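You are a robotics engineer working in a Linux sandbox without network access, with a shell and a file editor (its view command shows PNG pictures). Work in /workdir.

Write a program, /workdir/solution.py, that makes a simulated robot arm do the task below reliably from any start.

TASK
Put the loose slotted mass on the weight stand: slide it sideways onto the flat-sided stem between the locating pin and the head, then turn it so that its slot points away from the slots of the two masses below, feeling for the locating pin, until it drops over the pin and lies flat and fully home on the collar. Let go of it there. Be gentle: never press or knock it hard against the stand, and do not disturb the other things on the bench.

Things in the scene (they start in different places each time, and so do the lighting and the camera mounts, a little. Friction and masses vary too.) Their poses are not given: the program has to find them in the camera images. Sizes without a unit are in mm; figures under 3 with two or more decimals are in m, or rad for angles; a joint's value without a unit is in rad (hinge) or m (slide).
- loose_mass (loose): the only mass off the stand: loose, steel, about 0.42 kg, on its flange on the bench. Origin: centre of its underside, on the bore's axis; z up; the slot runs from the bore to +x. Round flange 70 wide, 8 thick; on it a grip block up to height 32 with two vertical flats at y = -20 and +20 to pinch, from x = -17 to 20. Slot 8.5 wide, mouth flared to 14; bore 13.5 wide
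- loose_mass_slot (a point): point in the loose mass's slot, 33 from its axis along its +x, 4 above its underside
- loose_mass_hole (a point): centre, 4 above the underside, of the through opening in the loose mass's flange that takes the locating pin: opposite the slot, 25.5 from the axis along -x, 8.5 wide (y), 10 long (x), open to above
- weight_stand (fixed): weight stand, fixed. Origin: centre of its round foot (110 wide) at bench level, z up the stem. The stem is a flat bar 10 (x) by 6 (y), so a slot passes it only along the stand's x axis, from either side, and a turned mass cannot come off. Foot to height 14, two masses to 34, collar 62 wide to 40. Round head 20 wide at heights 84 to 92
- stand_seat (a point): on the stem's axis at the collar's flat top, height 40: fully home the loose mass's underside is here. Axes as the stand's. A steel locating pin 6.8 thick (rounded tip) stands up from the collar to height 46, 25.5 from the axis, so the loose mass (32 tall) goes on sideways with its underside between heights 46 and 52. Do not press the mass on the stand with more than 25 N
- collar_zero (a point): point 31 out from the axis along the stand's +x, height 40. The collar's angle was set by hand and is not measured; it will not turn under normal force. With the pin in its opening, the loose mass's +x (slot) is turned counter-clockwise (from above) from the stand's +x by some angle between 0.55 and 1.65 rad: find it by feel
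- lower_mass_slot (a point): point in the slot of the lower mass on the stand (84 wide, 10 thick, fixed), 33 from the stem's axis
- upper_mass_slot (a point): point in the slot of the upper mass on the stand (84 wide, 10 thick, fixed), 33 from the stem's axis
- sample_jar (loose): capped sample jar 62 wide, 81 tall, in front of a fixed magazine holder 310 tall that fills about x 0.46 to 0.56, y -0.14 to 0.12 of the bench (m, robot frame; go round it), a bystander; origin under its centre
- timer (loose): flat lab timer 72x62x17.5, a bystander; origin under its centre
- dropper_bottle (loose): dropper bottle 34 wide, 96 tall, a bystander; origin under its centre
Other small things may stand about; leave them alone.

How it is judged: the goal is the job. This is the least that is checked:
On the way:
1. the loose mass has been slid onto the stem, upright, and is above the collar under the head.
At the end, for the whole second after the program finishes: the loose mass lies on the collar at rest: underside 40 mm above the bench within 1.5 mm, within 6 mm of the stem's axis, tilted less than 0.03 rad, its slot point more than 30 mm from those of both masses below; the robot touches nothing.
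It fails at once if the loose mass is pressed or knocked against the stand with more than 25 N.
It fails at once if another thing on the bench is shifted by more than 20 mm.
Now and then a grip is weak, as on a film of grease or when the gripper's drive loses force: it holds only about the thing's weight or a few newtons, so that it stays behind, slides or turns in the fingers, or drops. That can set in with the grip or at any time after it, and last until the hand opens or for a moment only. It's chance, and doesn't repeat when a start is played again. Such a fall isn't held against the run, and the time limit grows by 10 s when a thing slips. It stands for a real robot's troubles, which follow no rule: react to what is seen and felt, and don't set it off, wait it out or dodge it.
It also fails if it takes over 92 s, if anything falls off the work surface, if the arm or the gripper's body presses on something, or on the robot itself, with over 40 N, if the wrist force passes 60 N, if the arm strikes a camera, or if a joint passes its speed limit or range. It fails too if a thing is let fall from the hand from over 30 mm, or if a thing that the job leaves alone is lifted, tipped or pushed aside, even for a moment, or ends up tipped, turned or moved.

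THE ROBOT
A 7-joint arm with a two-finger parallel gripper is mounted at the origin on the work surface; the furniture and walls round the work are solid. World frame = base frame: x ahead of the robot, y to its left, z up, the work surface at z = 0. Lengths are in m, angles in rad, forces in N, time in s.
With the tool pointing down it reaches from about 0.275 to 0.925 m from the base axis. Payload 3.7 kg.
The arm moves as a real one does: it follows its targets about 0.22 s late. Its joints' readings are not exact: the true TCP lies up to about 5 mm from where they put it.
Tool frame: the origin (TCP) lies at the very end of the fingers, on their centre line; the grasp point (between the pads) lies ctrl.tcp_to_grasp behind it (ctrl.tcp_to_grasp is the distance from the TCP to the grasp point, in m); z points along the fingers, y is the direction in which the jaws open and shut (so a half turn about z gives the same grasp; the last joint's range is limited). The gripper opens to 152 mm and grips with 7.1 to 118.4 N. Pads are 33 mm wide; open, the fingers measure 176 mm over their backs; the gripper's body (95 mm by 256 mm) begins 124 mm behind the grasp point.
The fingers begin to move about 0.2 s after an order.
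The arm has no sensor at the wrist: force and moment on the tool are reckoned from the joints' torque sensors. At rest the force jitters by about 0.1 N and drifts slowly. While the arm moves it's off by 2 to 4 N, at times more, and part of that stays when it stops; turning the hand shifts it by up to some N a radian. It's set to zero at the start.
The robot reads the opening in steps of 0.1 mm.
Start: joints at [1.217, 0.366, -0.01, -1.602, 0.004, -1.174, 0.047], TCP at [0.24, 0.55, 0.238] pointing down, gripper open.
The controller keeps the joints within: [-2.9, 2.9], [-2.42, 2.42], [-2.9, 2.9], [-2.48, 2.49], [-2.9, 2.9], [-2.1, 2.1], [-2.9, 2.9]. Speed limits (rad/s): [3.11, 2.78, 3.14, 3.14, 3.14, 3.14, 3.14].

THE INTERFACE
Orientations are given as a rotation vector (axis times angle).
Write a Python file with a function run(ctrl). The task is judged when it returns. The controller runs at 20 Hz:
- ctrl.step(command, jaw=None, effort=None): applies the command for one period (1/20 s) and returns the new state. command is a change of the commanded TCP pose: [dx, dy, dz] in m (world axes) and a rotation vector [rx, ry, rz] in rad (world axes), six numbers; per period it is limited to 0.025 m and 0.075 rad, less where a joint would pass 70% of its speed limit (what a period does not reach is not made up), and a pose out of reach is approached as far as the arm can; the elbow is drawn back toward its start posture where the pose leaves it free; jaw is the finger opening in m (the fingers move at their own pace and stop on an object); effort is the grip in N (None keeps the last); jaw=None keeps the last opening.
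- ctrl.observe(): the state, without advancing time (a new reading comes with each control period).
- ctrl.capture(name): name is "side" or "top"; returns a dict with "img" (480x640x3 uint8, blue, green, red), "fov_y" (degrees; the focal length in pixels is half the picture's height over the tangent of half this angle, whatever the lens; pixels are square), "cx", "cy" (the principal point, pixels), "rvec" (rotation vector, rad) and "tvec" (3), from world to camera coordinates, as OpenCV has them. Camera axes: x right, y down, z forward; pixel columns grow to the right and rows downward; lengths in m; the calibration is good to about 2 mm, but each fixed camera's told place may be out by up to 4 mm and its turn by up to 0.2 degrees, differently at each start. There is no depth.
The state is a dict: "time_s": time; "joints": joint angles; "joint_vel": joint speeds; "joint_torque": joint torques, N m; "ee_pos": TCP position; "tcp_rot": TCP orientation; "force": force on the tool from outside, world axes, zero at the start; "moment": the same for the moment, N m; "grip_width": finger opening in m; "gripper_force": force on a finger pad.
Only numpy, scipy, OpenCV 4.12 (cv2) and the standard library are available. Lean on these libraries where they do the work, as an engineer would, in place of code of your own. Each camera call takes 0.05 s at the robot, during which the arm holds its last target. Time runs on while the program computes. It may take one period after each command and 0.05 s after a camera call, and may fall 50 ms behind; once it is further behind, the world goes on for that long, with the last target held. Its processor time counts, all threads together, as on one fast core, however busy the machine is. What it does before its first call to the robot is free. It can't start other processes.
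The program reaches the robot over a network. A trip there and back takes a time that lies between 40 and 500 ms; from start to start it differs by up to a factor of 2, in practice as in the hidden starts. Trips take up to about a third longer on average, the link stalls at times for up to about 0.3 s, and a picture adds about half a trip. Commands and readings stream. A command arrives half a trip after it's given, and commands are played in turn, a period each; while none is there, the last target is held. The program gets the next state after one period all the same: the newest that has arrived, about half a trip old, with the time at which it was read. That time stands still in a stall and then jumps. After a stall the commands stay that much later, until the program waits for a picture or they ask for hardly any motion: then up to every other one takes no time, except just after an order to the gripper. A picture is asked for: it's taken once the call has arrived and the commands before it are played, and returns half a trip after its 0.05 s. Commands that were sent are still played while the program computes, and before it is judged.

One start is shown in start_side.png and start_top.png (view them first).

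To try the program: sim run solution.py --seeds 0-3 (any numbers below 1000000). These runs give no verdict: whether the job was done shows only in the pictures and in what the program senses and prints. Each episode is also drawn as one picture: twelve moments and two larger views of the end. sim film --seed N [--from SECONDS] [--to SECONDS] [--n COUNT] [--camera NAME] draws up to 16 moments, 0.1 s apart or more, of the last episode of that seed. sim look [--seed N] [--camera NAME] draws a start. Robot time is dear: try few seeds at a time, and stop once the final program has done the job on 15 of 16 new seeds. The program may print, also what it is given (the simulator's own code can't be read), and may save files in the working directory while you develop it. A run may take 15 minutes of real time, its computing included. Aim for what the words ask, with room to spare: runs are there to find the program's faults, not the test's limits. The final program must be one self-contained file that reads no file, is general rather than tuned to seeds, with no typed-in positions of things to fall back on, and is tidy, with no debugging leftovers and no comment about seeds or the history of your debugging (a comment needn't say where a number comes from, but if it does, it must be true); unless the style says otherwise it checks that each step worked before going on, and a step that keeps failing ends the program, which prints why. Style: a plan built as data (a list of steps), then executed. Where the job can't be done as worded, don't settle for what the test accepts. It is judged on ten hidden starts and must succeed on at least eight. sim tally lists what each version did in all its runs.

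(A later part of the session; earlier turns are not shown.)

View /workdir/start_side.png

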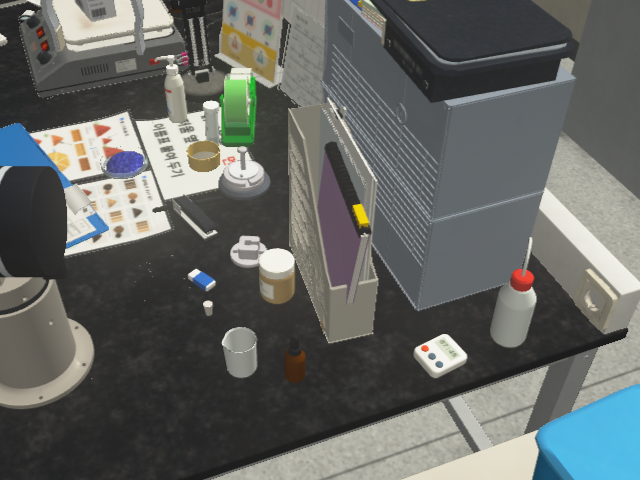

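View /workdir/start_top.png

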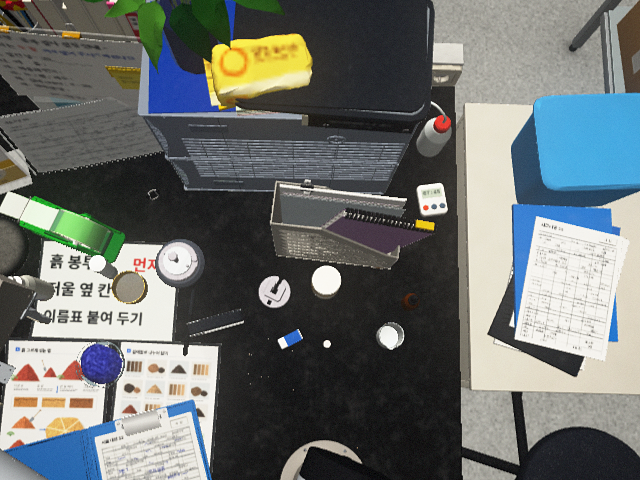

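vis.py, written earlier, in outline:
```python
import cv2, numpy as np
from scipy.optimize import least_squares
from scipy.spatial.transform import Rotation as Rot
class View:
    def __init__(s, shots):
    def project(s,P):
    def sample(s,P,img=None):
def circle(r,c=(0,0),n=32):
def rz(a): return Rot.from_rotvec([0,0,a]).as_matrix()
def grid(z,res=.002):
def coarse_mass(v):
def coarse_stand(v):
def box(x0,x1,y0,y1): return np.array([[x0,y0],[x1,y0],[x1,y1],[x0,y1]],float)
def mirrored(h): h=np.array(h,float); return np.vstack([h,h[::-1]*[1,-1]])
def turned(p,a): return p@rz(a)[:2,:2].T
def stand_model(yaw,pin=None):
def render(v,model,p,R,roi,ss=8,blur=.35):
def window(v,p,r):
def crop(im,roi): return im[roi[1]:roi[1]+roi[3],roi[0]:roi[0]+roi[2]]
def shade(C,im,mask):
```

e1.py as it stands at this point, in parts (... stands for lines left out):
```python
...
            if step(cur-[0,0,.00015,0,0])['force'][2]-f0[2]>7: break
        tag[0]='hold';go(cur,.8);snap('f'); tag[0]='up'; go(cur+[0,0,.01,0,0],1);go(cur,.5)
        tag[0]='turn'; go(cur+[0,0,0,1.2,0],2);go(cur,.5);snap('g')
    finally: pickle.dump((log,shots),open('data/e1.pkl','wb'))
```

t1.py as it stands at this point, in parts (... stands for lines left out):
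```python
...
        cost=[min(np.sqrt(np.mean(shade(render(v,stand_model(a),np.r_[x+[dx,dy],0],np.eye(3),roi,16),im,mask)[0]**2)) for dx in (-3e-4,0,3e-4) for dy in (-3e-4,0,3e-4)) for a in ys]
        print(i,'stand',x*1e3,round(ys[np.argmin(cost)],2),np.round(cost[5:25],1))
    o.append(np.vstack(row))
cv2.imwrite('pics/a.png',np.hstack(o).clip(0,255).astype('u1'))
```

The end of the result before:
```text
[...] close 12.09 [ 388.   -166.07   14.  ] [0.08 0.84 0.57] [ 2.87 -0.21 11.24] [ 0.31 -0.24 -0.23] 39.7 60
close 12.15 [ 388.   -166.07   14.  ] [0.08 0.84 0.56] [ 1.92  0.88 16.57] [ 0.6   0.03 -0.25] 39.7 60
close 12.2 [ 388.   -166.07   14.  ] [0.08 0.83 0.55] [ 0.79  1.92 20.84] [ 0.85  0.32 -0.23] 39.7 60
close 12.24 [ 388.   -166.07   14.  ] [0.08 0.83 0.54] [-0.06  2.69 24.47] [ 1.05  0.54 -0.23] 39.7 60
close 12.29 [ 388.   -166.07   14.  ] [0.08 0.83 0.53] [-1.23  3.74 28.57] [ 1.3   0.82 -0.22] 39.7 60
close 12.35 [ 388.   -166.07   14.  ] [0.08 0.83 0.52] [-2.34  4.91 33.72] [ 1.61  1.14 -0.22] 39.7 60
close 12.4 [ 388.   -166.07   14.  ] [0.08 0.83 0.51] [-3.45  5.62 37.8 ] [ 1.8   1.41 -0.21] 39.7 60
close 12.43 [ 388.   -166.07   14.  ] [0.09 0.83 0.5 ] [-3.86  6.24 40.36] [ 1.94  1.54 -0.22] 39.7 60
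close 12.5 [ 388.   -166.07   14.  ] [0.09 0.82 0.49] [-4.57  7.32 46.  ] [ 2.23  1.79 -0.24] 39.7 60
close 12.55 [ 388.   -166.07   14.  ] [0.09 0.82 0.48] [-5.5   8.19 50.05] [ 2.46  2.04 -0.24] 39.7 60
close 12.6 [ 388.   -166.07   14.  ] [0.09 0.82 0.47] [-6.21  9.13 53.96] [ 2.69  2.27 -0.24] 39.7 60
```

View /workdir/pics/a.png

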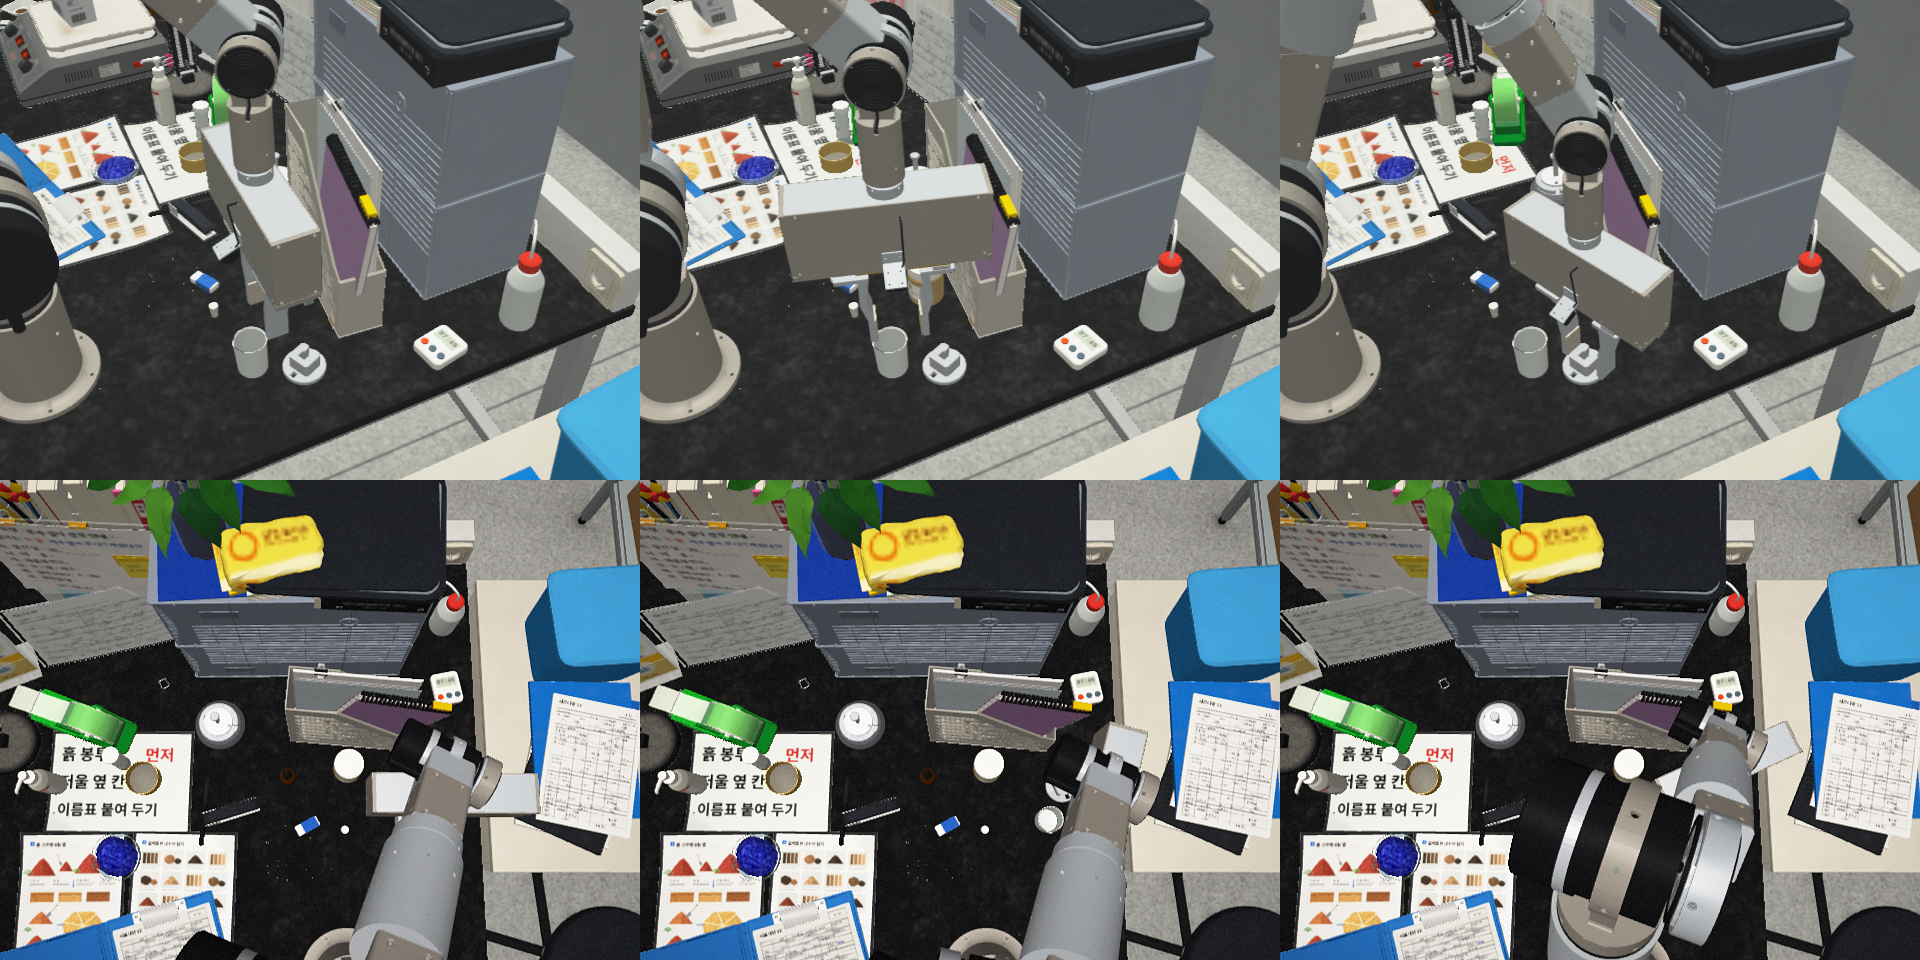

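```bash
cd /workdir; python3 - <<'E'
from vis import *
import pickle
np.set_printoptions(suppress=True,precision=3,linewidth=200)
log,sh=pickle.load(open('data/e1.pkl','rb'))
L=[s for t,c,s in log if not t]
F=np.array([s['force'] for s in L]);M=np.array([s['moment'] for s in L])
for a,b in((0,len(L)),(0,40),(40,88),(130,len(L))):
  A=np.c_[F,np.ones(len(F))][a:b];c=np.linalg.lstsq(A,M[a:b],rcond=None)[0];print(c.T,(A@c-M[a:b]).std(0))
for t,c,s in log[-45::2]: print(s['joints'],s['joint_torque'],s['force'])
E
python3 - <<'E'
s=open('/workdir/e1.py').read()
a=s.index('    try:');b=s.index('    finally')
s=s[:a]+'''    try:
        go([.33,.2,.2,0,0],1.7,jaw=.062); go([.35,-.15,.13,.2,0],1.7)
        go([*x[:2],.12,x[2],0],.8); go([*x[:2],.015,x[2],0],1.5); tag[0]='settle';go(cur,1.5)
        tag[0]='close';go(cur,1.,jaw=0.03,effort=8)
        tag[0]='lift';go(cur+[0,0,.003,0,0],.5);go(cur,1.2)
        def touch(name,d,v,th,n):
            d=np.r_[d,0,0.]
            tag[0]=name; f0=step(cur)['force']
            for i in range(n):
                if -(step(cur+d*v/20)['force']-f0)@d[:3]>th: break
            tag[0]='back'; step(cur-d*.0015); go(cur,1.)
        touch('tz',[0,0,-1],.002,3,60)
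        tag[0]='carry';go([*x[:2],.14,x[2],0],1.2);go([.34,-.1,.14,0,0],1);go([.34,.27,.14,0,0],2); go([st[1]-.06,st[2],.14,0,0],1)
        go([st[1]-.058,st[2],.066,0,0],1.2);tag[0]='rest';go(cur,1.);snap('e');go(cur,.6)
        for ax in (0,1,2):
            for sg in (1,-1):
                tag[0]=f'free{ax}{sg}'
                step(cur+np.eye(5)[ax]*sg*.0005);go(cur,.8)
        tag[0]='turn'; go(cur+[0.01,0,0,1.2,0],2);go(cur,1);snap('g')
        touch('ty',[np.sin(1.2),-np.cos(1.2)*.3,0],.002,6,200)
'''+s[b:]
open('/workdir/e2.py','w').write(s.replace('e1.pkl','e2.pkl'))
E
sim run e2.py --seeds 0; cat > p2.py <<'E'
from vis import *
import pickle
np.set_printoptions(suppress=True,precision=2,linewidth=200)
log,sh=pickle.load(open('data/e2.pkl','rb'))
for i,(t,c,s) in enumerate(log):
    F,M=s['force'],s['moment']
    if t and i%({'carry':12,'tz':1,'back':1,'turn':4,'settle':3}.get(t,2) if i<len(log)-36 else 1)==0: print(t,round(s['time_s'],2),c[:3]*1e3,(s['ee_pos']-c[:3])*1e3,F,np.array([-M[1]-.167*F[0],M[0]-.167*F[1]])/.11,round(s['grip_width']*1e3,1),round(s['gripper_force']))
cv2.imwrite('pics/a.png',np.hstack([cv2.resize(sh[k]['side'][0]['img'][60:240,140:320],None,fx=5,fy=5) for k in 'eg' if k in sh]))
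E
python3 p2.py
```

View /workdir/pics/a.png

```text
[[-0.008  0.163  0.036  0.004]
 [-0.163 -0.002  0.012 -0.011]
 [-0.039  0.014  0.007 -0.016]] [0.035 0.025 0.041]
[[-0.003  0.156  0.04  -0.023]
 [-0.164 -0.006  0.018 -0.014]
 [-0.039  0.008  0.01  -0.011]] [0.023 0.02  0.031]
[[-0.009  0.138  0.041 -0.143]
 [-0.161 -0.001 -0.01  -0.039]
 [-0.045  0.007  0.001 -0.054]] [0.04  0.021 0.013]
[[-0.003  0.171  0.036  0.018]
 [-0.162  0.     0.017 -0.006]
 [-0.04  -0.009  0.001 -0.031]] [0.02  0.024 0.025]
[-0.116  0.282 -0.249 -2.112  0.1   -0.752 -0.858] [-20.235  11.968   8.187  -3.127   3.86    1.195  -1.035] [ 3.946 -3.593  0.873]
[-0.125  0.298 -0.241 -2.125  0.105 -0.725 -0.864] [-19.592  10.607   7.706  -1.32    3.329   1.429  -0.992] [ 4.304 -1.444  0.036]
[-0.135  0.316 -0.233 -2.139  0.112 -0.696 -0.87 ] [-17.801   7.813   8.119  -1.806   3.576   1.066  -1.02 ] [ 4.712 -2.771 -0.69 ]
[-0.146  0.339 -0.223 -2.153  0.119 -0.661 -0.878] [-17.538   4.295   8.096  -2.552   3.62    1.065  -1.012] [ 4.457 -2.992 -0.538]
[-0.155  0.36  -0.214 -2.165  0.127 -0.628 -0.885] [-17.076   0.349   8.324  -2.532   3.883   1.251  -0.945] [ 3.521 -3.794 -0.299]
[-0.164  0.38  -0.205 -2.175  0.134 -0.599 -0.892] [-17.528  -4.267   6.992  -2.51    3.451   1.298  -0.986] [ 3.907 -1.663 -1.308]
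[-0.172  0.4   -0.196 -2.184  0.14  -0.57  -0.898] [-16.721  -9.42    7.014  -3.52    3.655   1.015  -0.956] [ 4.241 -3.052 -0.574]
[-0.18   0.417 -0.188 -2.192  0.146 -0.545 -0.904] [-15.903 -13.009   6.43   -4.33    3.622   0.595  -1.035] [ 5.079 -3.493 -0.722]
[-0.185  0.427 -0.182 -2.198  0.149 -0.529 -0.907] [-16.184 -14.964   5.49   -3.42    3.376   1.094  -0.963] [ 4.06  -1.613 -1.069]
[-0.189  0.434 -0.178 -2.201  0.151 -0.518 -0.909] [-15.959 -14.049   5.555  -4.164   3.44    0.989  -0.967] [ 4.211 -2.013  0.584]
[-0.192  0.438 -0.175 -2.203  0.151 -0.512 -0.91 ] [-16.371 -11.979   5.475  -4.213   3.381   0.75   -0.957] [ 4.66  -2.152 -2.212]
[-0.193  0.438 -0.174 -2.204  0.151 -0.51  -0.91 ] [-16.498  -8.761   5.878  -4.651   2.995   0.634  -0.804] [ 4.823 -2.691 -1.827]
[-0.197  0.438 -0.169 -2.205  0.151 -0.508 -0.907] [-16.528  -6.152   6.068  -3.607  -4.166   1.129   0.636] [ 3.22  -2.486 -2.015]
[-0.197  0.438 -0.169 -2.205  0.151 -0.508 -0.906] [-16.526  -5.544   6.1    -3.706  -5.355   1.084   0.651] [ 3.294 -2.542 -1.999]
[-0.197  0.438 -0.169 -2.205  0.149 -0.508 -0.906] [-16.831  -5.405   6.317  -4.174  -4.488   0.937   0.61 ] [ 3.914 -2.814 -2.012]
[-0.197  0.438 -0.169 -2.206  0.148 -0.508 -0.905] [-16.885  -6.333   6.149  -4.792  -4.584   0.68    0.561] [ 4.87  -2.923 -2.254]
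[-0.198  0.438 -0.168 -2.206  0.147 -0.508 -0.905] [-17.997  -7.507   5.367  -3.425  -4.881   0.827   0.554] [0.635 3.311 1.092]
[-0.198  0.438 -0.167 -2.206  0.146 -0.508 -0.904] [-17.39   -9.404   6.323  -4.733  -4.766   0.876   0.548] [ 2.872 -0.205 11.239]
[-0.199  0.438 -0.166 -2.206  0.145 -0.508 -0.903] [-17.921 -11.005   6.542  -5.283  -4.821   0.965   0.54 ] [ 0.792  1.92  20.837]
[-0.199  0.438 -0.165 -2.206  0.145 -0.508 -0.902] [-18.381 -12.271   6.806  -5.536  -4.876   1.155   0.565] [-1.233  3.736 28.571]
[-0.2    0.438 -0.165 -2.206  0.144 -0.508 -0.901] [-18.784 -13.724   7.171  -5.949  -4.899   1.304   0.549] [-3.446  5.625 37.804]
[-0.2    0.438 -0.164 -2.206  0.143 -0.509 -0.901] [-19.229 -14.913   7.321  -6.841  -4.949   1.201   0.523] [-4.566  7.317 45.999]
[-0.201  0.438 -0.163 -2.206  0.143 -0.509 -0.9  ] [-19.694 -16.217   7.522  -7.348  -5.019   1.256   0.519] [-6.213  9.128 53.96 ]
seed 0: ran (34.96 s, 0.12 s of it while the program computed)
  peaks (forces smoothed over 0.04 s; joint_speed as a share of its limit): {'wrist_N': 16.77, 'joint_speed': 0.47}
seed 0 drawn, picture: /workdir/pics/film_10_0.png
1 run
settle 6.25 [ 388.   -166.07   15.  ] [0.06 0.16 7.41] [ 4.12 -2.35 -1.81] [ 0.25 -0.57] 62.0 0
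settle 6.41 [ 388.   -166.07   15.  ] [0.2  0.3  2.47] [ 4.99 -3.35 -0.39] [ 0.11 -0.05] 62.0 0
settle 6.56 [ 388.   -166.07   15.  ] [0.55 0.6  1.32] [ 3.84 -2.9  -0.3 ] [ 0.01 -0.07] 62.0 0
settle 6.71 [ 388.   -166.07   15.  ] [0.65 1.14 0.85] [ 4.8  -1.23 -0.61] [ 0.1  -0.33] 62.0 0
settle 6.86 [ 388.   -166.07   15.  ] [0.58 1.68 0.44] [ 3.58 -0.72 -1.7 ] [ 0.1 -0.9] 62.0 0
settle 7.0 [ 388.   -166.07   15.  ] [0.19 1.07 0.23] [ 3.1  -1.95 -1.  ] [ 0.05 -0.57] 62.0 0
settle 7.16 [ 388.   -166.07   15.  ] [-0.13  0.79 -0.03] [ 3.39 -1.95 -0.13] [-0.06 -0.16] 62.0 0
settle 7.31 [ 388.   -166.07   15.  ] [-0.37  0.68 -0.29] [ 4.6  -2.31 -1.28] [ 0.08 -0.56] 62.0 0
settle 7.44 [ 388.   -166.07   15.  ] [-0.55  0.65 -0.51] [ 4.79 -3.11 -1.6 ] [ 0.25 -0.79] 62.0 0
settle 7.59 [ 388.   -166.07   15.  ] [-0.72  0.64 -0.74] [ 5.77 -2.07 -1.47] [ 0.17 -0.64] 62.0 0
close 7.75 [ 388.   -166.07   15.  ] [-0.84  0.66 -0.87] [ 6.29 -1.77 -1.81] [ 0.39 -0.78] 62.0 0
close 7.86 [ 388.   -166.07   15.  ] [-0.34  0.55 -0.16] [ 6.54 -2.48 -0.23] [ 0.13 -0.1 ] 62.0 0
close 7.96 [ 388.   -166.07   15.  ] [0.06 0.46 0.39] [ 5.11 -2.77 -1.01] [ 0.15 -0.44] 62.0 0
close 8.06 [ 388.   -166.07   15.  ] [0.22 0.43 0.63] [ 5.82 -2.33 -0.73] [ 0.06 -0.22] 60.3 0
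close 8.16 [ 388.   -166.07   15.  ] [0.14 0.64 0.65] [ 5.36  2.32 -0.49] [0.03 2.03] 42.9 2
close 8.26 [ 388.   -166.07   15.  ] [0.14 0.65 0.64] [ 4.63 -2.41 -2.84] [-0.32  0.56] 40.0 8
close 8.35 [ 388.   -166.07   15.  ] [0.28 0.52 0.66] [ 5.27 -4.04 -3.96] [0.08 0.18] 40.0 8
close 8.46 [ 388.   -166.07   15.  ] [0.39 0.39 0.71] [ 4.58 -3.51 -4.3 ] [0.17 0.1 ] 40.0 8
close 8.56 [ 388.   -166.07   15.  ] [0.4  0.32 0.65] [ 5.2  -2.59 -2.38] [1.19 0.25] 40.0 8
close 8.66 [ 388.   -166.07   15.  ] [0.35 0.34 0.68] [ 4.8  -3.36 -3.96] [ 0.49 -0.  ] 40.0 8
lift 8.75 [ 388.   -166.07   15.03] [0.26 0.37 0.64] [ 5.08 -3.13 -3.93] [ 0.67 -0.14] 40.0 8
lift 8.86 [ 388.   -166.07   15.49] [0.25 0.37 0.18] [ 4.96 -3.17 -4.06] [ 0.42 -0.06] 40.0 8
lift 8.95 [ 388.   -166.07   16.5 ] [ 0.23  0.38 -0.83] [ 4.49 -3.28 -4.17] [ 0.38 -0.17] 40.0 8
lift 9.06 [ 388.   -166.07   17.51] [ 0.23  0.39 -1.78] [ 3.67 -3.41 -4.82] [ 0.22 -0.12] 40.0 8
lift 9.16 [ 388.   -166.07   17.97] [ 0.53  0.24 -1.87] [ 4.34 -2.7  -4.94] [ 0.12 -0.05] 40.0 8
lift 9.26 [ 388.   -166.07   18.  ] [ 1.02 -0.05 -1.14] [ 3.9  -3.06 -3.27] [0.14 0.63] 40.0 8
lift 9.35 [ 388.   -166.07   18.  ] [ 1.53 -0.33 -0.36] [ 5.96 -2.37 -4.82] [0.1  0.03] 40.0 8
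lift 9.45 [ 388.   -166.07   18.  ] [ 0.9  -0.01  0.23] [ 3.61 -2.82 -5.41] [ 0.17 -0.35] 40.0 8
lift 9.55 [ 388.   -166.07   18.  ] [0.39 0.26 0.46] [ 4.84 -3.51 -5.99] [ 0.31 -0.68] 40.0 8
lift 9.65 [ 388.   -166.07   18.  ] [0.17 0.39 0.51] [ 4.2  -4.26 -5.53] [ 0.25 -0.32] 40.0 8
lift 9.76 [ 388.   -166.07   18.  ] [0.04 0.45 0.53] [ 4.47 -4.75 -5.62] [ 0.26 -0.46] 40.0 8
lift 9.86 [ 388.   -166.07   18.  ] [0.04 0.46 0.57] [ 4.48 -4.63 -5.2 ] [ 0.39 -0.36] 40.0 8
lift 9.94 [ 388.   -166.07   18.  ] [0.11 0.44 0.62] [ 4.51 -4.99 -4.65] [ 0.19 -0.11] 40.0 8
lift 10.05 [ 388.   -166.07   18.  ] [0.23 0.42 0.67] [ 3.8  -4.71 -4.82] [ 0.19 -0.15] 40.0 8
lift 10.15 [ 388.   -166.07   18.  ] [0.34 0.39 0.72] [ 4.74 -4.06 -4.33] [0.24 0.12] 40.0 8
lift 10.26 [ 388.   -166.07   18.  ] [0.47 0.35 0.77] [ 4.57 -4.63 -4.79] [ 0.3  -0.22] 40.0 8
lift 10.36 [ 388.   -166.07   18.  ] [0.57 0.32 0.81] [ 4.65 -4.81 -4.26] [0.18 0.11] 40.0 8
tz 10.45 [ 388.   -166.07   18.  ] [0.66 0.29 0.84] [ 4.65 -3.91 -4.8 ] [ 0.23 -0.06] 40.0 8
tz 10.51 [ 388.   -166.07   17.9 ] [0.72 0.28 0.96] [ 4.58 -3.55 -4.66] [ 0.16 -0.13] 40.0 8
tz 10.55 [ 388.   -166.07   17.8 ] [0.76 0.26 1.08] [ 4.39 -3.63 -4.67] [ 0.09 -0.14] 40.0 8
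tz 10.61 [ 388.   -166.07   17.7 ] [0.82 0.24 1.2 ] [ 4.74 -3.71 -4.51] [0.23 0.02] 40.0 8
tz 10.66 [ 388.   -166.07   17.6 ] [0.87 0.23 1.31] [ 5.01 -4.04 -4.55] [0.11 0.05] 40.0 8
tz 10.71 [ 388.   -166.07   17.5 ] [0.91 0.22 1.43] [ 4.8  -3.78 -4.22] [0.21 0.18] 40.0 8
tz 10.75 [ 388.   -166.07   17.4 ] [0.95 0.21 1.54] [ 4.56 -3.62 -4.17] [0.27 0.03] 40.0 8
tz 10.81 [ 388.   -166.07   17.3 ] [0.99 0.2  1.63] [ 4.56 -3.58 -3.93] [0.16 0.24] 40.0 8
tz 10.85 [ 388.   -166.07   17.2 ] [1.01 0.2  1.72] [ 4.47 -3.38 -3.82] [0.16 0.29] 40.0 8
tz 10.91 [ 388.   -166.07   17.1 ] [1.05 0.21 1.79] [ 4.87 -3.32 -3.63] [-0.04  0.33] 40.0 8
tz 10.96 [ 388.   -166.07   17.  ] [0.51 0.42 1.71] [ 4.72 -2.67 -5.55] [ 0.23 -0.4 ] 40.0 8
tz 11.01 [ 388.   -166.07   16.9 ] [-0.07  0.64  1.63] [ 4.88 -2.88 -6.43] [ 0.4  -0.72] 40.0 8
tz 11.05 [ 388.   -166.07   16.8 ] [-0.33  0.74  1.63] [ 4.85 -3.16 -5.94] [ 0.31 -0.59] 40.0 8
tz 11.09 [ 388.   -166.07   16.7 ] [-0.45  0.79  1.68] [ 4.32 -3.3  -6.03] [ 0.35 -0.73] 40.0 8
tz 11.16 [ 388.   -166.07   16.6 ] [-0.51  0.84  1.72] [ 4.   -3.42 -6.41] [ 0.49 -0.9 ] 40.0 8
tz 11.21 [ 388.   -166.07   16.5 ] [-0.54  0.87  1.79] [ 4.04 -3.47 -6.45] [ 0.35 -0.87] 40.0 8
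tz 11.24 [ 388.   -166.07   16.4 ] [-0.57  0.9   1.86] [ 3.72 -3.72 -6.61] [ 0.35 -0.99] 40.0 8
tz 11.31 [ 388.   -166.07   16.3 ] [-0.64  0.95  1.9 ] [ 3.36 -3.52 -6.64] [ 0.38 -0.95] 40.0 8
tz 11.35 [ 388.   -166.07   16.2 ] [-0.7   0.99  1.97] [ 2.92 -3.21 -6.84] [ 0.31 -1.01] 40.0 8
tz 11.41 [ 388.   -166.07   16.1 ] [-0.77  1.04  2.01] [ 3.25 -3.25 -6.65] [ 0.31 -0.83] 40.0 8
tz 11.46 [ 388.   -166.07   16.  ] [-0.5   0.91  2.05] [ 4.11 -3.46 -6.65] [ 0.3 -1. ] 40.0 8
tz 11.5 [ 388.   -166.07   15.9 ] [-0.13  0.73  2.11] [ 3.58 -2.97 -6.42] [ 0.35 -0.87] 40.0 8
tz 11.56 [ 388.   -166.07   15.8 ] [0.21 0.59 2.16] [ 4.06 -2.19 -5.78] [ 0.28 -0.42] 40.0 8
tz 11.61 [ 388.   -166.07   15.7 ] [0.38 0.52 2.21] [ 3.94 -2.07 -5.37] [ 0.28 -0.29] 40.0 8
tz 11.65 [ 388.   -166.07   15.6 ] [0.48 0.48 2.27] [ 4.01 -2.27 -5.21] [ 0.23 -0.32] 40.0 8
tz 11.71 [ 388.   -166.07   15.5 ] [0.6  0.43 2.31] [ 4.77 -2.41 -5.47] [ 0.29 -0.35] 40.0 8
tz 11.76 [ 388.   -166.07   15.4 ] [0.7  0.39 2.37] [ 4.41 -2.9  -5.04] [ 0.19 -0.18] 40.0 8
tz 11.8 [ 388.   -166.07   15.3 ] [0.78 0.36 2.43] [ 5.22 -2.4  -5.59] [ 0.17 -0.42] 40.0 8
tz 11.86 [ 388.   -166.07   15.2 ] [0.86 0.33 2.48] [ 5.1  -2.58 -5.93] [ 0.24 -0.69] 40.0 8
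tz 11.91 [ 388.   -166.07   15.1 ] [0.93 0.31 2.54] [ 5.73 -2.55 -5.78] [ 0.36 -0.52] 40.0 8
tz 11.96 [ 388.   -166.07   15.  ] [1.   0.29 2.6 ] [ 6.07 -2.4  -6.03] [ 0.24 -0.62] 40.0 8
tz 12.01 [ 388.   -166.07   14.9 ] [1.06 0.27 2.66] [ 5.7  -2.95 -6.28] [ 0.21 -0.56] 40.0 8
tz 12.05 [ 388.   -166.07   14.8 ] [1.11 0.25 2.73] [ 5.47 -2.94 -6.31] [ 0.34 -0.77] 40.0 8
tz 12.1 [ 388.   -166.07   14.7 ] [1.16 0.24 2.78] [ 5.56 -2.91 -5.97] [ 0.27 -0.5 ] 40.0 8
tz 12.16 [ 388.   -166.07   14.6 ] [1.21 0.22 2.84] [ 5.7  -2.73 -5.99] [ 0.28 -0.66] 40.0 8
tz 12.21 [ 388.   -166.07   14.5 ] [1.24 0.21 2.83] [ 5.7  -2.7  -5.82] [ 0.38 -0.66] 40.0 8
tz 12.25 [ 388.   -166.07   14.4 ] [1.12 0.23 2.64] [ 4.61 -1.92 -5.17] [ 0.16 -0.28] 40.0 8
tz 12.3 [ 388.   -166.07   14.3 ] [0.88 0.29 2.3 ] [ 3.8  -1.62 -5.62] [ 0.25 -0.38] 40.0 8
tz 12.36 [ 388.   -166.07   14.2 ] [0.61 0.36 1.91] [ 3.59 -1.46 -4.07] [-0.01  0.39] 40.0 8
tz 12.41 [ 388.   -166.07   14.1 ] [0.44 0.39 1.68] [ 3.14 -2.15 -5.35] [ 0.35 -0.28] 40.0 8
tz 12.45 [ 388.   -166.07   14.  ] [0.41 0.4  1.61] [ 3.55 -1.04  4.47] [-1.37  1.48] 40.0 8
back 12.51 [ 388.   -166.07   15.5 ] [0.41 0.4  0.07] [ 4.28 -0.23 10.95] [-0.86  1.75] 40.0 8
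back 12.56 [ 388.   -166.07   15.5 ] [0.41 0.4  0.06] [ 3.93 -0.06 11.76] [-1.16  2.07] 39.9 8
back 12.6 [ 388.   -166.07   15.5 ] [0.41 0.4  0.05] [ 4.02 -0.03 11.51] [-1.47  2.16] 39.9 8
back 12.66 [ 388.   -166.07   15.5 ] [0.41 0.4  0.03] [ 3.77 -0.01 11.04] [-1.46  1.81] 39.9 8
back 12.71 [ 388.   -166.07   15.5 ] [0.42 0.4  0.03] [ 3.66  0.45 11.54] [-1.51  2.42] 39.9 8
back 12.76 [ 388.   -166.07   15.5 ] [0.41 0.4  0.03] [ 3.71  1.15 11.62] [-1.5   3.14] 39.9 8
back 12.8 [ 388.   -166.07   15.5 ] [0.41 0.39 0.02] [ 3.88  1.58 11.69] [-1.48  3.33] 39.9 8
back 12.86 [ 388.   -166.07   15.5 ] [0.41 0.39 0.02] [ 3.72  1.37 11.3 ] [-1.6   3.49] 39.9 8
back 12.91 [ 388.   -166.07   15.5 ] [0.42 0.39 0.02] [ 3.38  1.35 11.58] [-1.84  3.61] 39.9 8
back 12.96 [ 388.   -166.07   15.5 ] [0.42 0.39 0.02] [ 3.34  1.04 11.68] [-2.06  3.36] 39.9 8
back 13.01 [ 388.   -166.07   15.5 ] [0.42 0.39 0.01] [ 3.37  0.91 11.48] [-2.15  3.27] 39.9 8
back 13.04 [ 388.   -166.07   15.5 ] [0.42 0.39 0.01] [ 3.07  0.73 11.36] [-2.52  3.07] 39.9 8
back 13.1 [ 388.   -166.07   15.5 ] [0.42 0.4  0.01] [ 2.86  0.72 11.29] [-2.62  2.92] 39.9 8
back 13.15 [ 388.   -166.07   15.5 ] [0.43 0.4  0.01] [ 2.6   0.51 11.6 ] [-3.11  2.96] 39.9 8
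back 13.2 [ 388.   -166.07   15.5 ] [0.43 0.4  0.  ] [ 2.35  0.2  11.17] [-3.22  2.78] 40.0 8
back 13.26 [ 388.   -166.07   15.5 ] [0.43 0.4  0.  ] [ 1.87 -0.19 11.2 ] [-3.6   2.53] 40.0 8
back 13.3 [ 388.   -166.07   15.5 ] [ 0.43  0.4  -0.  ] [ 1.64 -0.7  10.63] [-3.64  2.37] 40.0 8
back 13.36 [ 388.   -166.07   15.5 ] [ 0.44  0.41 -0.01] [ 1.15 -0.8  10.75] [-3.86  1.95] 40.0 8
back 13.41 [ 388.   -166.07   15.5 ] [ 0.44  0.4  -0.01] [ 0.63 -0.85 10.86] [-4.25  2.07] 40.0 8
back 13.46 [ 388.   -166.07   15.5 ] [ 0.44  0.39 -0.02] [ 1.1   1.69 11.13] [-3.61  4.39] 40.0 8
back 13.51 [ 388.   -166.07   15.5 ] [ 0.45  0.4  -0.05] [ 0.71  1.62 11.14] [-4.21  4.34] 40.0 8
carry 13.74 [ 388.   -166.07   23.53] [ 0.48  0.41 -8.14] [ 1.09  1.12 11.18] [-4.35  4.2 ] 39.9 8
carry 14.35 [ 388.   -166.07  121.05] [ -4.     1.12 -62.27] [ 5.91 -1.27 -6.34] [ 0.58 -0.63] 39.9 8
carry 14.96 [ 383.04 -159.23  140.  ] [ 3.89 -6.66 -2.95] [ 4.19 -1.83 -4.89] [ 0.31 -0.44] 39.9 8
carry 15.55 [ 341.28 -101.76  140.  ] [ 25.21 -30.22   3.25] [ 5.15 -5.   -6.13] [ 0.16 -0.55] 39.9 8
carry 16.16 [340.  -70.8 140. ] [  1.11 -28.63   1.62] [ 5.64 -6.46 -6.05] [ 0.06 -0.77] 39.9 8
carry 16.76 [340.   102.31 140.  ] [   0.67 -122.32    1.11] [ 6.2  -7.58 -7.02] [ 0.05 -1.05] 39.9 8
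carry 17.36 [340.   255.01 140.  ] [  0.57 -89.     2.19] [ 5.75 -5.41 -6.4 ] [-0.01 -1.08] 39.9 8
carry 17.96 [352.84 270.21 140.  ] [-13.99  -1.76   1.22] [ 5.52 -5.14 -3.89] [ 0.52 -0.67] 39.9 8
carry 18.56 [460.7  271.95 140.  ] [-67.48   2.32   1.1 ] [ 4.29 -6.93 -5.58] [ 0.51 -0.93] 39.9 8
carry 19.15 [464.55 272.   119.63] [-1.59  0.76 20.78] [ 6.94 -5.51 -5.24] [ 0.18 -0.76] 39.9 8
carry 19.76 [465.97 272.    67.19] [ 0.73  0.06 29.88] [ 5.9  -6.85 -5.56] [ 0.34 -0.77] 39.9 8
rest 19.96 [466. 272.  66.] [-0.04  0.39 12.04] [ 5.37 -5.27 -5.38] [ 0.36 -0.38] 39.9 8
rest 20.06 [466. 272.  66.] [-0.07  0.41  6.13] [ 6.56 -4.51 -5.73] [ 0.34 -0.38] 39.9 8
rest 20.16 [466. 272.  66.] [0.03 0.44 2.88] [ 6.48 -6.11 -5.59] [ 0.34 -0.59] 39.9 8
rest 20.25 [466. 272.  66.] [0.22 0.5  1.71] [ 5.86 -6.42 -6.22] [ 0.16 -1.03] 39.9 8
rest 20.35 [466. 272.  66.] [0.33 0.53 1.32] [ 5.87 -7.22 -5.54] [ 0.22 -0.82] 39.9 8
rest 20.46 [466. 272.  66.] [0.13 0.36 1.05] [ 6.78 -7.13 -5.95] [ 0.29 -1.02] 39.9 8
rest 20.55 [466. 272.  66.] [-0.14  0.16  0.8 ] [ 7.9  -7.28 -5.87] [ 0.35 -0.94] 39.9 8
rest 20.65 [466. 272.  66.] [-0.47 -0.06  0.51] [ 7.99 -6.53 -6.11] [ 0.24 -1.11] 39.9 8
rest 20.76 [466. 272.  66.] [-0.8  -0.29  0.26] [ 7.04 -5.92 -4.58] [ 0.38 -0.36] 39.9 8
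rest 20.86 [466. 272.  66.] [-1.08 -0.47  0.06] [ 6.65 -6.4  -4.58] [ 0.43 -0.29] 39.9 8
rest 21.47 [466. 272.  66.] [-0.17  0.13  0.4 ] [ 5.8  -4.67 -5.86] [ 0.22 -0.93] 39.9 8
rest 21.56 [466. 272.  66.] [0.11 0.32 0.54] [ 6.52 -4.74 -6.78] [ 0.15 -1.39] 39.9 8
rest 21.66 [466. 272.  66.] [0.28 0.42 0.62] [ 6.44 -4.62 -7.11] [ 0.04 -1.43] 39.9 8
rest 21.77 [466. 272.  66.] [0.43 0.53 0.77] [ 6.94 -4.25 -6.4 ] [ 0.06 -1.2 ] 39.9 8
rest 21.87 [466. 272.  66.] [0.58 0.61 0.95] [ 6.64 -4.81 -5.57] [ 0.19 -0.78] 39.9 8
rest 21.96 [466. 272.  66.] [0.69 0.68 1.11] [ 6.28 -4.61 -5.77] [ 0.08 -0.93] 39.9 8
free01 22.07 [466.5 272.   66. ] [0.1  0.63 0.71] [ 6.21 -5.15 -4.85] [ 0.14 -0.49] 39.9 8
free01 22.15 [466.5 272.   66. ] [-0.01  0.57  0.42] [ 6.15 -5.24 -5.72] [ 0.34 -0.82] 39.9 8
free01 22.15 [466.5 272.   66. ] [-0.01  0.57  0.42] [ 6.15 -5.24 -5.72] [ 0.34 -0.82] 39.9 8
free01 22.37 [466.5 272.   66. ] [0.57 0.73 0.59] [ 6.2  -4.64 -5.01] [ 0.25 -0.74] 39.9 8
free01 22.47 [466.5 272.   66. ] [0.78 0.75 0.65] [ 6.39 -4.73 -5.17] [ 0.22 -0.58] 39.9 8
free01 22.56 [466.5 272.   66. ] [0.83 0.79 0.68] [ 6.63 -5.18 -5.4 ] [ 0.22 -0.59] 39.9 8
free01 22.67 [466.5 272.   66. ] [0.88 0.82 0.72] [ 6.39 -5.43 -5.49] [ 0.35 -0.68] 39.9 8
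free01 22.77 [466.5 272.   66. ] [0.92 0.82 0.73] [ 6.58 -5.2  -5.59] [ 0.22 -0.78] 39.9 8
free01 22.87 [466.5 272.   66. ] [0.57 0.6  0.73] [ 6.08 -4.72 -5.34] [ 0.03 -0.78] 39.9 8
free0-1 22.97 [466. 272.  66.] [0.83 0.45 0.7 ] [ 6.33 -5.63 -5.1 ] [ 0.38 -0.47] 39.9 8
free0-1 23.05 [466. 272.  66.] [0.83 0.46 0.71] [ 6.24 -5.75 -4.91] [ 0.3  -0.55] 39.9 8
free0-1 23.16 [466. 272.  66.] [0.81 0.45 0.72] [ 6.29 -5.77 -5.13] [ 0.43 -0.63] 39.9 8
free0-1 23.27 [466. 272.  66.] [0.78 0.44 0.71] [ 6.02 -5.52 -5.33] [ 0.17 -0.68] 39.9 8
free0-1 23.36 [466. 272.  66.] [0.63 0.47 0.74] [ 6.14 -5.57 -5.34] [ 0.26 -0.72] 39.9 8
free0-1 23.47 [466. 272.  66.] [0.47 0.51 0.79] [ 6.06 -5.33 -5.02] [ 0.31 -0.51] 39.9 8
free0-1 23.57 [466. 272.  66.] [0.37 0.49 0.82] [ 6.36 -5.79 -5.22] [ 0.26 -0.63] 39.9 8
free0-1 23.67 [466. 272.  66.] [0.29 0.44 0.86] [ 6.01 -6.41 -5.13] [ 0.35 -0.57] 39.9 8
free11 23.77 [466.  272.5  66. ] [ 0.21 -0.12  0.89] [ 5.87 -6.54 -5.3 ] [ 0.29 -0.62] 39.9 8
free11 23.87 [466.  272.5  66. ] [ 0.14 -0.17  0.93] [ 5.89 -6.6  -5.51] [ 0.35 -0.86] 39.9 8
free11 23.96 [466.  272.5  66. ] [ 0.07 -0.21  0.92] [ 6.13 -5.99 -5.46] [ 0.05 -1.13] 39.9 8
free11 24.06 [466.  272.5  66. ] [-0.24 -0.43  0.32] [ 6.6  -7.08 -7.43] [ 0.08 -1.52] 39.9 8
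free11 24.06 [466.  272.5  66. ] [-0.24 -0.43  0.32] [ 6.6  -7.08 -7.43] [ 0.08 -1.52] 39.9 8
free11 24.06 [466.  272.5  66. ] [-0.24 -0.43  0.32] [ 6.6  -7.08 -7.43] [ 0.08 -1.52] 39.9 8
free11 24.37 [466.  272.5  66. ] [0.57 0.59 0.67] [ 7.82 -7.64 -4.85] [ 0.42 -0.64] 39.9 8
free11 24.46 [466.  272.5  66. ] [0.52 0.57 0.7 ] [ 7.19 -7.79 -4.86] [ 0.34 -0.56] 39.9 8
free11 24.57 [466.  272.5  66. ] [0.51 0.57 0.74] [ 7.13 -6.98 -4.62] [ 0.38 -0.42] 39.9 8
free1-1 24.67 [466. 272.  66.] [0.1  0.82 0.8 ] [ 5.51 -6.49 -4.5 ] [ 0.39 -0.37] 39.9 8
free1-1 24.76 [466. 272.  66.] [0.05 0.78 0.82] [ 5.   -6.1  -4.54] [ 0.44 -0.42] 39.9 8
free1-1 24.87 [466. 272.  66.] [-0.02  0.74  0.85] [ 5.08 -6.15 -4.6 ] [ 0.32 -0.37] 39.9 8
free1-1 24.97 [466. 272.  66.] [-0.05  0.62  0.89] [ 5.23 -6.28 -4.67] [ 0.34 -0.49] 39.9 8
free1-1 25.07 [466. 272.  66.] [-0.02  0.39  0.93] [ 5.55 -6.61 -5.16] [ 0.24 -0.67] 39.9 8
free1-1 25.17 [466. 272.  66.] [-0.05  0.23  0.86] [ 6.15 -6.02 -5.22] [ 0.24 -0.75] 39.9 8
free1-1 25.27 [466. 272.  66.] [-0.32  0.03  0.3 ] [ 5.24 -6.97 -6.11] [ 0.26 -0.94] 39.9 8
free1-1 25.36 [466. 272.  66.] [-0.37  0.01  0.15] [ 4.4  -6.81 -5.97] [ 0.33 -0.77] 39.9 8
free21 25.46 [466.  272.   66.5] [0.41 0.52 0.06] [ 6.6  -6.05 -4.84] [ 0.42 -0.61] 39.9 8
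free21 25.57 [466.  272.   66.5] [0.43 0.53 0.11] [ 6.17 -6.46 -4.26] [ 0.44 -0.16] 39.9 8
free21 25.67 [466.  272.   66.5] [0.39 0.5  0.12] [ 6.36 -6.45 -4.15] [ 0.36 -0.1 ] 39.9 8
free21 25.76 [466.  272.   66.5] [0.36 0.47 0.14] [ 6.28 -6.31 -3.52] [0.48 0.04] 39.9 8
free21 25.87 [466.  272.   66.5] [0.33 0.44 0.16] [ 5.95 -6.23 -3.62] [0.55 0.06] 39.9 8
free21 25.97 [466.  272.   66.5] [0.3  0.42 0.18] [ 6.16 -6.57 -3.34] [0.6  0.13] 39.9 8
free21 26.06 [466.  272.   66.5] [0.27 0.4  0.19] [ 6.18 -6.34 -2.93] [0.61 0.4 ] 39.9 8
free21 26.16 [466.  272.   66.5] [0.24 0.38 0.21] [ 6.31 -6.69 -3.25] [0.58 0.25] 39.9 8
free21 26.27 [466.  272.   66.5] [0.21 0.36 0.22] [ 6.07 -6.69 -3.52] [0.5 0.1] 39.9 8
free2-1 26.37 [466. 272.  66.] [0.18 0.34 0.74] [ 5.93 -6.83 -3.67] [0.52 0.1 ] 39.9 8
free2-1 26.47 [466. 272.  66.] [0.16 0.32 0.75] [ 5.9  -7.08 -3.67] [ 0.39 -0.02] 39.9 8
free2-1 26.57 [466. 272.  66.] [0.13 0.31 0.76] [ 5.6  -7.05 -3.63] [0.51 0.01] 39.9 8
free2-1 26.67 [466. 272.  66.] [0.1  0.3  0.77] [ 5.51 -7.15 -3.95] [ 0.37 -0.15] 39.9 8
free2-1 26.75 [466. 272.  66.] [0.08 0.3  0.78] [ 5.66 -7.39 -4.02] [ 0.41 -0.18] 39.9 8
free2-1 26.87 [466. 272.  66.] [0.05 0.28 0.79] [ 5.47 -7.65 -4.05] [ 0.48 -0.2 ] 39.9 8
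free2-1 26.92 [466. 272.  66.] [0.04 0.28 0.8 ] [ 5.5  -7.65 -4.11] [ 0.44 -0.26] 39.9 8
free2-1 26.92 [466. 272.  66.] [0.04 0.28 0.8 ] [ 5.5  -7.65 -4.11] [ 0.44 -0.26] 39.9 8
turn 27.27 [466.04 272.    66.  ] [0.82 0.82 1.27] [ 7.12 -6.2  -5.66] [ 0.25 -0.91] 39.9 8
turn 27.47 [466.41 272.    66.  ] [0.43 0.8  1.28] [ 6.82 -6.08 -5.1 ] [ 0.3  -0.67] 39.9 8
turn 27.67 [467.32 272.    66.  ] [-0.48  0.8   1.28] [ 5.83 -5.77 -5.43] [ 0.29 -0.74] 39.9 8
turn 27.87 [468.75 272.    66.  ] [-2.02  3.83  0.5 ] [ 6.19 -4.18 -5.25] [ 0.45 -0.59] 39.9 8
turn 28.07 [470.53 272.    66.  ] [-1.23  4.79 -0.82] [ 7.06 -3.88 -4.84] [ 0.43 -0.52] 39.9 8
turn 28.26 [472.39 272.    66.  ] [-2.44  4.2  -2.15] [ 4.04 -2.67 -3.33] [0.58 0.41] 39.9 8
turn 28.42 [474.02 272.    66.  ] [-2.65  4.23 -2.03] [ 2.55 -1.81 -5.39] [ 0.78 -0.53] 39.9 8
turn 28.42 [475.21 272.    66.  ] [-3.84  4.23 -2.03] [ 2.55 -1.81 -5.39] [ 0.78 -0.53] 39.9 8
turn 28.86 [475.84 272.    66.  ] [-2.04  3.76 -2.15] [-2.29 -1.9  -5.48] [-1.1  -1.39] 39.9 9
turn 29.07 [476. 272.  66.] [-1.74  3.36 -1.77] [-1.12 -0.08 -4.73] [-1.71 -0.23] 39.9 10
turn 29.25 [476. 272.  66.] [-0.25  3.84 -1.54] [-0.88 -0.83 -6.03] [-0.13 -0.62] 39.9 9
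turn 29.46 [476. 272.  66.] [-0.    3.81 -1.51] [-0.6   0.46 -6.98] [ 0.8  -0.65] 39.9 8
turn 29.66 [476. 272.  66.] [ 0.62  2.5  -0.28] [ -8.73  10.76 -12.84] [-8.18  8.5 ] 39.9 19
turn 29.87 [476. 272.  66.] [-0.24  0.51 -0.09] [-6.94 10.26 -5.8 ] [-4.63  7.48] 39.9 16
turn 30.07 [476. 272.  66.] [-1.15 -1.59  0.08] [-3.87  5.33 -5.82] [-2.91  5.  ] 39.9 13
ty 30.78 [476. 272.  66.] [-1.4  -2.08  3.07] [-6.21  0.68 -8.15] [-6.67  0.1 ] 39.9 14
ty 30.88 [476.19 271.98  66.  ] [-1.58 -2.04  3.1 ] [-6.53  0.42 -7.89] [-6.69  0.23] 39.9 14
ty 30.99 [476.37 271.96  66.  ] [-1.76 -1.98  3.15] [-6.39  0.13 -8.07] [-6.78  0.2 ] 39.9 14
ty 31.09 [476.56 271.93  66.  ] [-1.89 -1.91  3.06] [-8.19  0.06 -4.19] [-6.76  0.15] 39.9 15
ty 31.19 [476.75 271.91  66.  ] [-2.07 -1.91  2.97] [-7.54  0.36 -2.64] [-6.38  0.37] 39.9 15
ty 31.29 [476.93 271.89  66.  ] [-2.25 -1.89  2.97] [-7.79  0.27 -2.65] [-6.47  0.31] 39.9 15
ty 31.39 [477.12 271.87  66.  ] [-2.42 -1.88  2.97] [-8.27  0.47 -2.08] [-6.86  0.43] 39.9 16
ty 31.49 [477.3  271.85  66.  ] [-2.6  -1.87  2.96] [-8.89  0.38 -1.65] [-7.09  0.5 ] 39.9 16
ty 31.58 [477.49 271.83  66.  ] [-2.77 -1.85  2.95] [-9.63  0.55 -1.16] [-7.41  0.53] 39.9 17
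ty 31.63 [477.58 271.82  66.  ] [-2.86 -1.84  2.95] [-10.04   0.5   -0.62] [-7.7   0.67] 39.9 17
ty 31.69 [477.68 271.8   66.  ] [-2.94 -1.84  2.94] [-10.07   0.73  -0.69] [-7.73  0.6 ] 39.9 17
ty 31.74 [477.77 271.79  66.  ] [-3.03 -1.83  2.94] [-10.51   0.57  -0.17] [-7.98  0.79] 39.9 18
ty 31.78 [477.86 271.78  66.  ] [-3.12 -1.82  2.93] [-10.68   0.71   0.04] [-8.13  0.76] 39.9 18
ty 31.82 [477.96 271.77  66.  ] [-3.21 -1.81  2.93] [-10.91   0.63   0.36] [-8.33  0.85] 39.9 18
ty 31.82 [478.05 271.76  66.  ] [-3.31 -1.8   2.93] [-10.91   0.63   0.36] [-8.33  0.85] 39.9 18
ty 31.82 [478.14 271.75  66.  ] [-3.4  -1.79  2.93] [-10.91   0.63   0.36] [-8.33  0.85] 39.9 18
ty 31.82 [478.24 271.74  66.  ] [-3.49 -1.78  2.93] [-10.91   0.63   0.36] [-8.33  0.85] 39.9 18
ty 32.04 [478.33 271.73  66.  ] [-3.56 -1.79  2.91] [-11.68   1.13   1.53] [-9.08  1.06] 39.9 19
ty 32.09 [478.42 271.72  66.  ] [-3.65 -1.77  2.91] [-11.86   1.02   1.64] [-9.02  1.15] 39.9 20
ty 32.14 [478.52 271.71  66.  ] [-3.74 -1.77  2.9 ] [-11.95   0.83   1.79] [-9.01  1.11] 39.9 20
ty 32.19 [478.61 271.7   66.  ] [-3.84 -1.75  2.91] [-12.03   0.75   1.64] [-8.98  0.88] 39.9 19
ty 32.24 [478.7  271.68  66.  ] [-3.92 -1.74  2.91] [-12.29   0.87   1.56] [-9.17  0.99] 39.9 20
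ty 32.28 [478.8  271.67  66.  ] [-4.01 -1.74  2.92] [-12.35   0.99   1.9 ] [-9.45  1.13] 39.9 20
ty 32.33 [478.89 271.66  66.  ] [-4.1  -1.73  2.91] [-12.83   1.17   2.16] [-9.4   1.13] 39.9 20
back 32.39 [477.49 271.83  66.  ] [-2.7  -1.89  2.91] [-13.07   1.46   2.49] [-9.62  1.19] 39.9 20
back 32.44 [477.49 271.83  66.  ] [-2.69 -1.9   2.9 ] [-13.3    1.42   2.41] [-9.74  1.21] 39.9 21
back 32.49 [477.49 271.83  66.  ] [-2.69 -1.9   2.9 ] [-13.91   1.5    2.54] [-9.86  1.14] 39.9 21
back 32.53 [477.49 271.83  66.  ] [-2.68 -1.91  2.89] [-13.98   1.21   2.74] [-9.92  1.23] 39.9 21
back 32.58 [477.49 271.83  66.  ] [-2.68 -1.91  2.89] [-14.13   1.07   2.96] [-10.03   1.22] 39.9 21
back 32.64 [477.49 271.83  66.  ] [-2.67 -1.91  2.89] [-14.63   0.7    3.64] [-10.3    1.34] 39.9 22
back 32.68 [477.49 271.83  66.  ] [-2.67 -1.91  2.88] [-14.85   0.76   4.  ] [-10.49   1.48] 39.9 22
back 32.73 [477.49 271.83  66.  ] [-2.69 -1.9   2.87] [-13.59   1.25   3.73] [-9.69  1.52] 39.9 21
back 32.78 [477.49 271.83  66.  ] [-2.75 -1.92  2.92] [-12.24   1.11   2.03] [-8.55  1.88] 39.9 19
back 32.83 [477.49 271.83  66.  ] [-2.81 -1.94  2.99] [-11.27   1.59  -0.13] [-7.74  1.98] 39.9 17
back 32.89 [477.49 271.83  66.  ] [-2.86 -1.95  3.04] [-10.57   1.83  -1.43] [-7.13  2.06] 39.9 16
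back 32.94 [477.49 271.83  66.  ] [-2.88 -1.96  3.06] [-10.32   1.71  -1.88] [-6.88  2.1 ] 39.9 16
back 32.99 [477.49 271.83  66.  ] [-2.89 -1.95  3.07] [-10.02   1.74  -1.75] [-6.9   2.25] 39.9 16
back 33.04 [477.49 271.83  66.  ] [-2.9  -1.95  3.07] [-9.99  1.84 -1.86] [-6.8   2.28] 39.9 16
back 33.09 [477.49 271.83  66.  ] [-2.9  -1.95  3.06] [-9.89  1.84 -1.62] [-6.88  2.16] 39.9 16
back 33.14 [477.49 271.83  66.  ] [-2.9  -1.95  3.06] [-9.94  1.91 -1.66] [-6.84  2.15] 39.9 16
back 33.19 [477.49 271.83  66.  ] [-2.89 -1.94  3.05] [-9.89  1.78 -1.4 ] [-6.96  2.19] 39.9 16
back 33.23 [477.49 271.83  66.  ] [-2.89 -1.94  3.05] [-10.04   1.65  -1.37] [-6.92  2.12] 39.9 16
back 33.28 [477.49 271.83  66.  ] [-2.89 -1.94  3.05] [-10.1    1.73  -1.47] [-6.88  2.01] 39.9 16
back 33.34 [477.49 271.83  66.  ] [-2.88 -1.94  3.04] [-9.97  1.73 -1.25] [-7.01  2.  ] 39.9 16
back 33.39 [477.49 271.83  66.  ] [-2.88 -1.93  3.04] [-10.11   1.86  -0.96] [-7.03  1.94] 39.9 16
```

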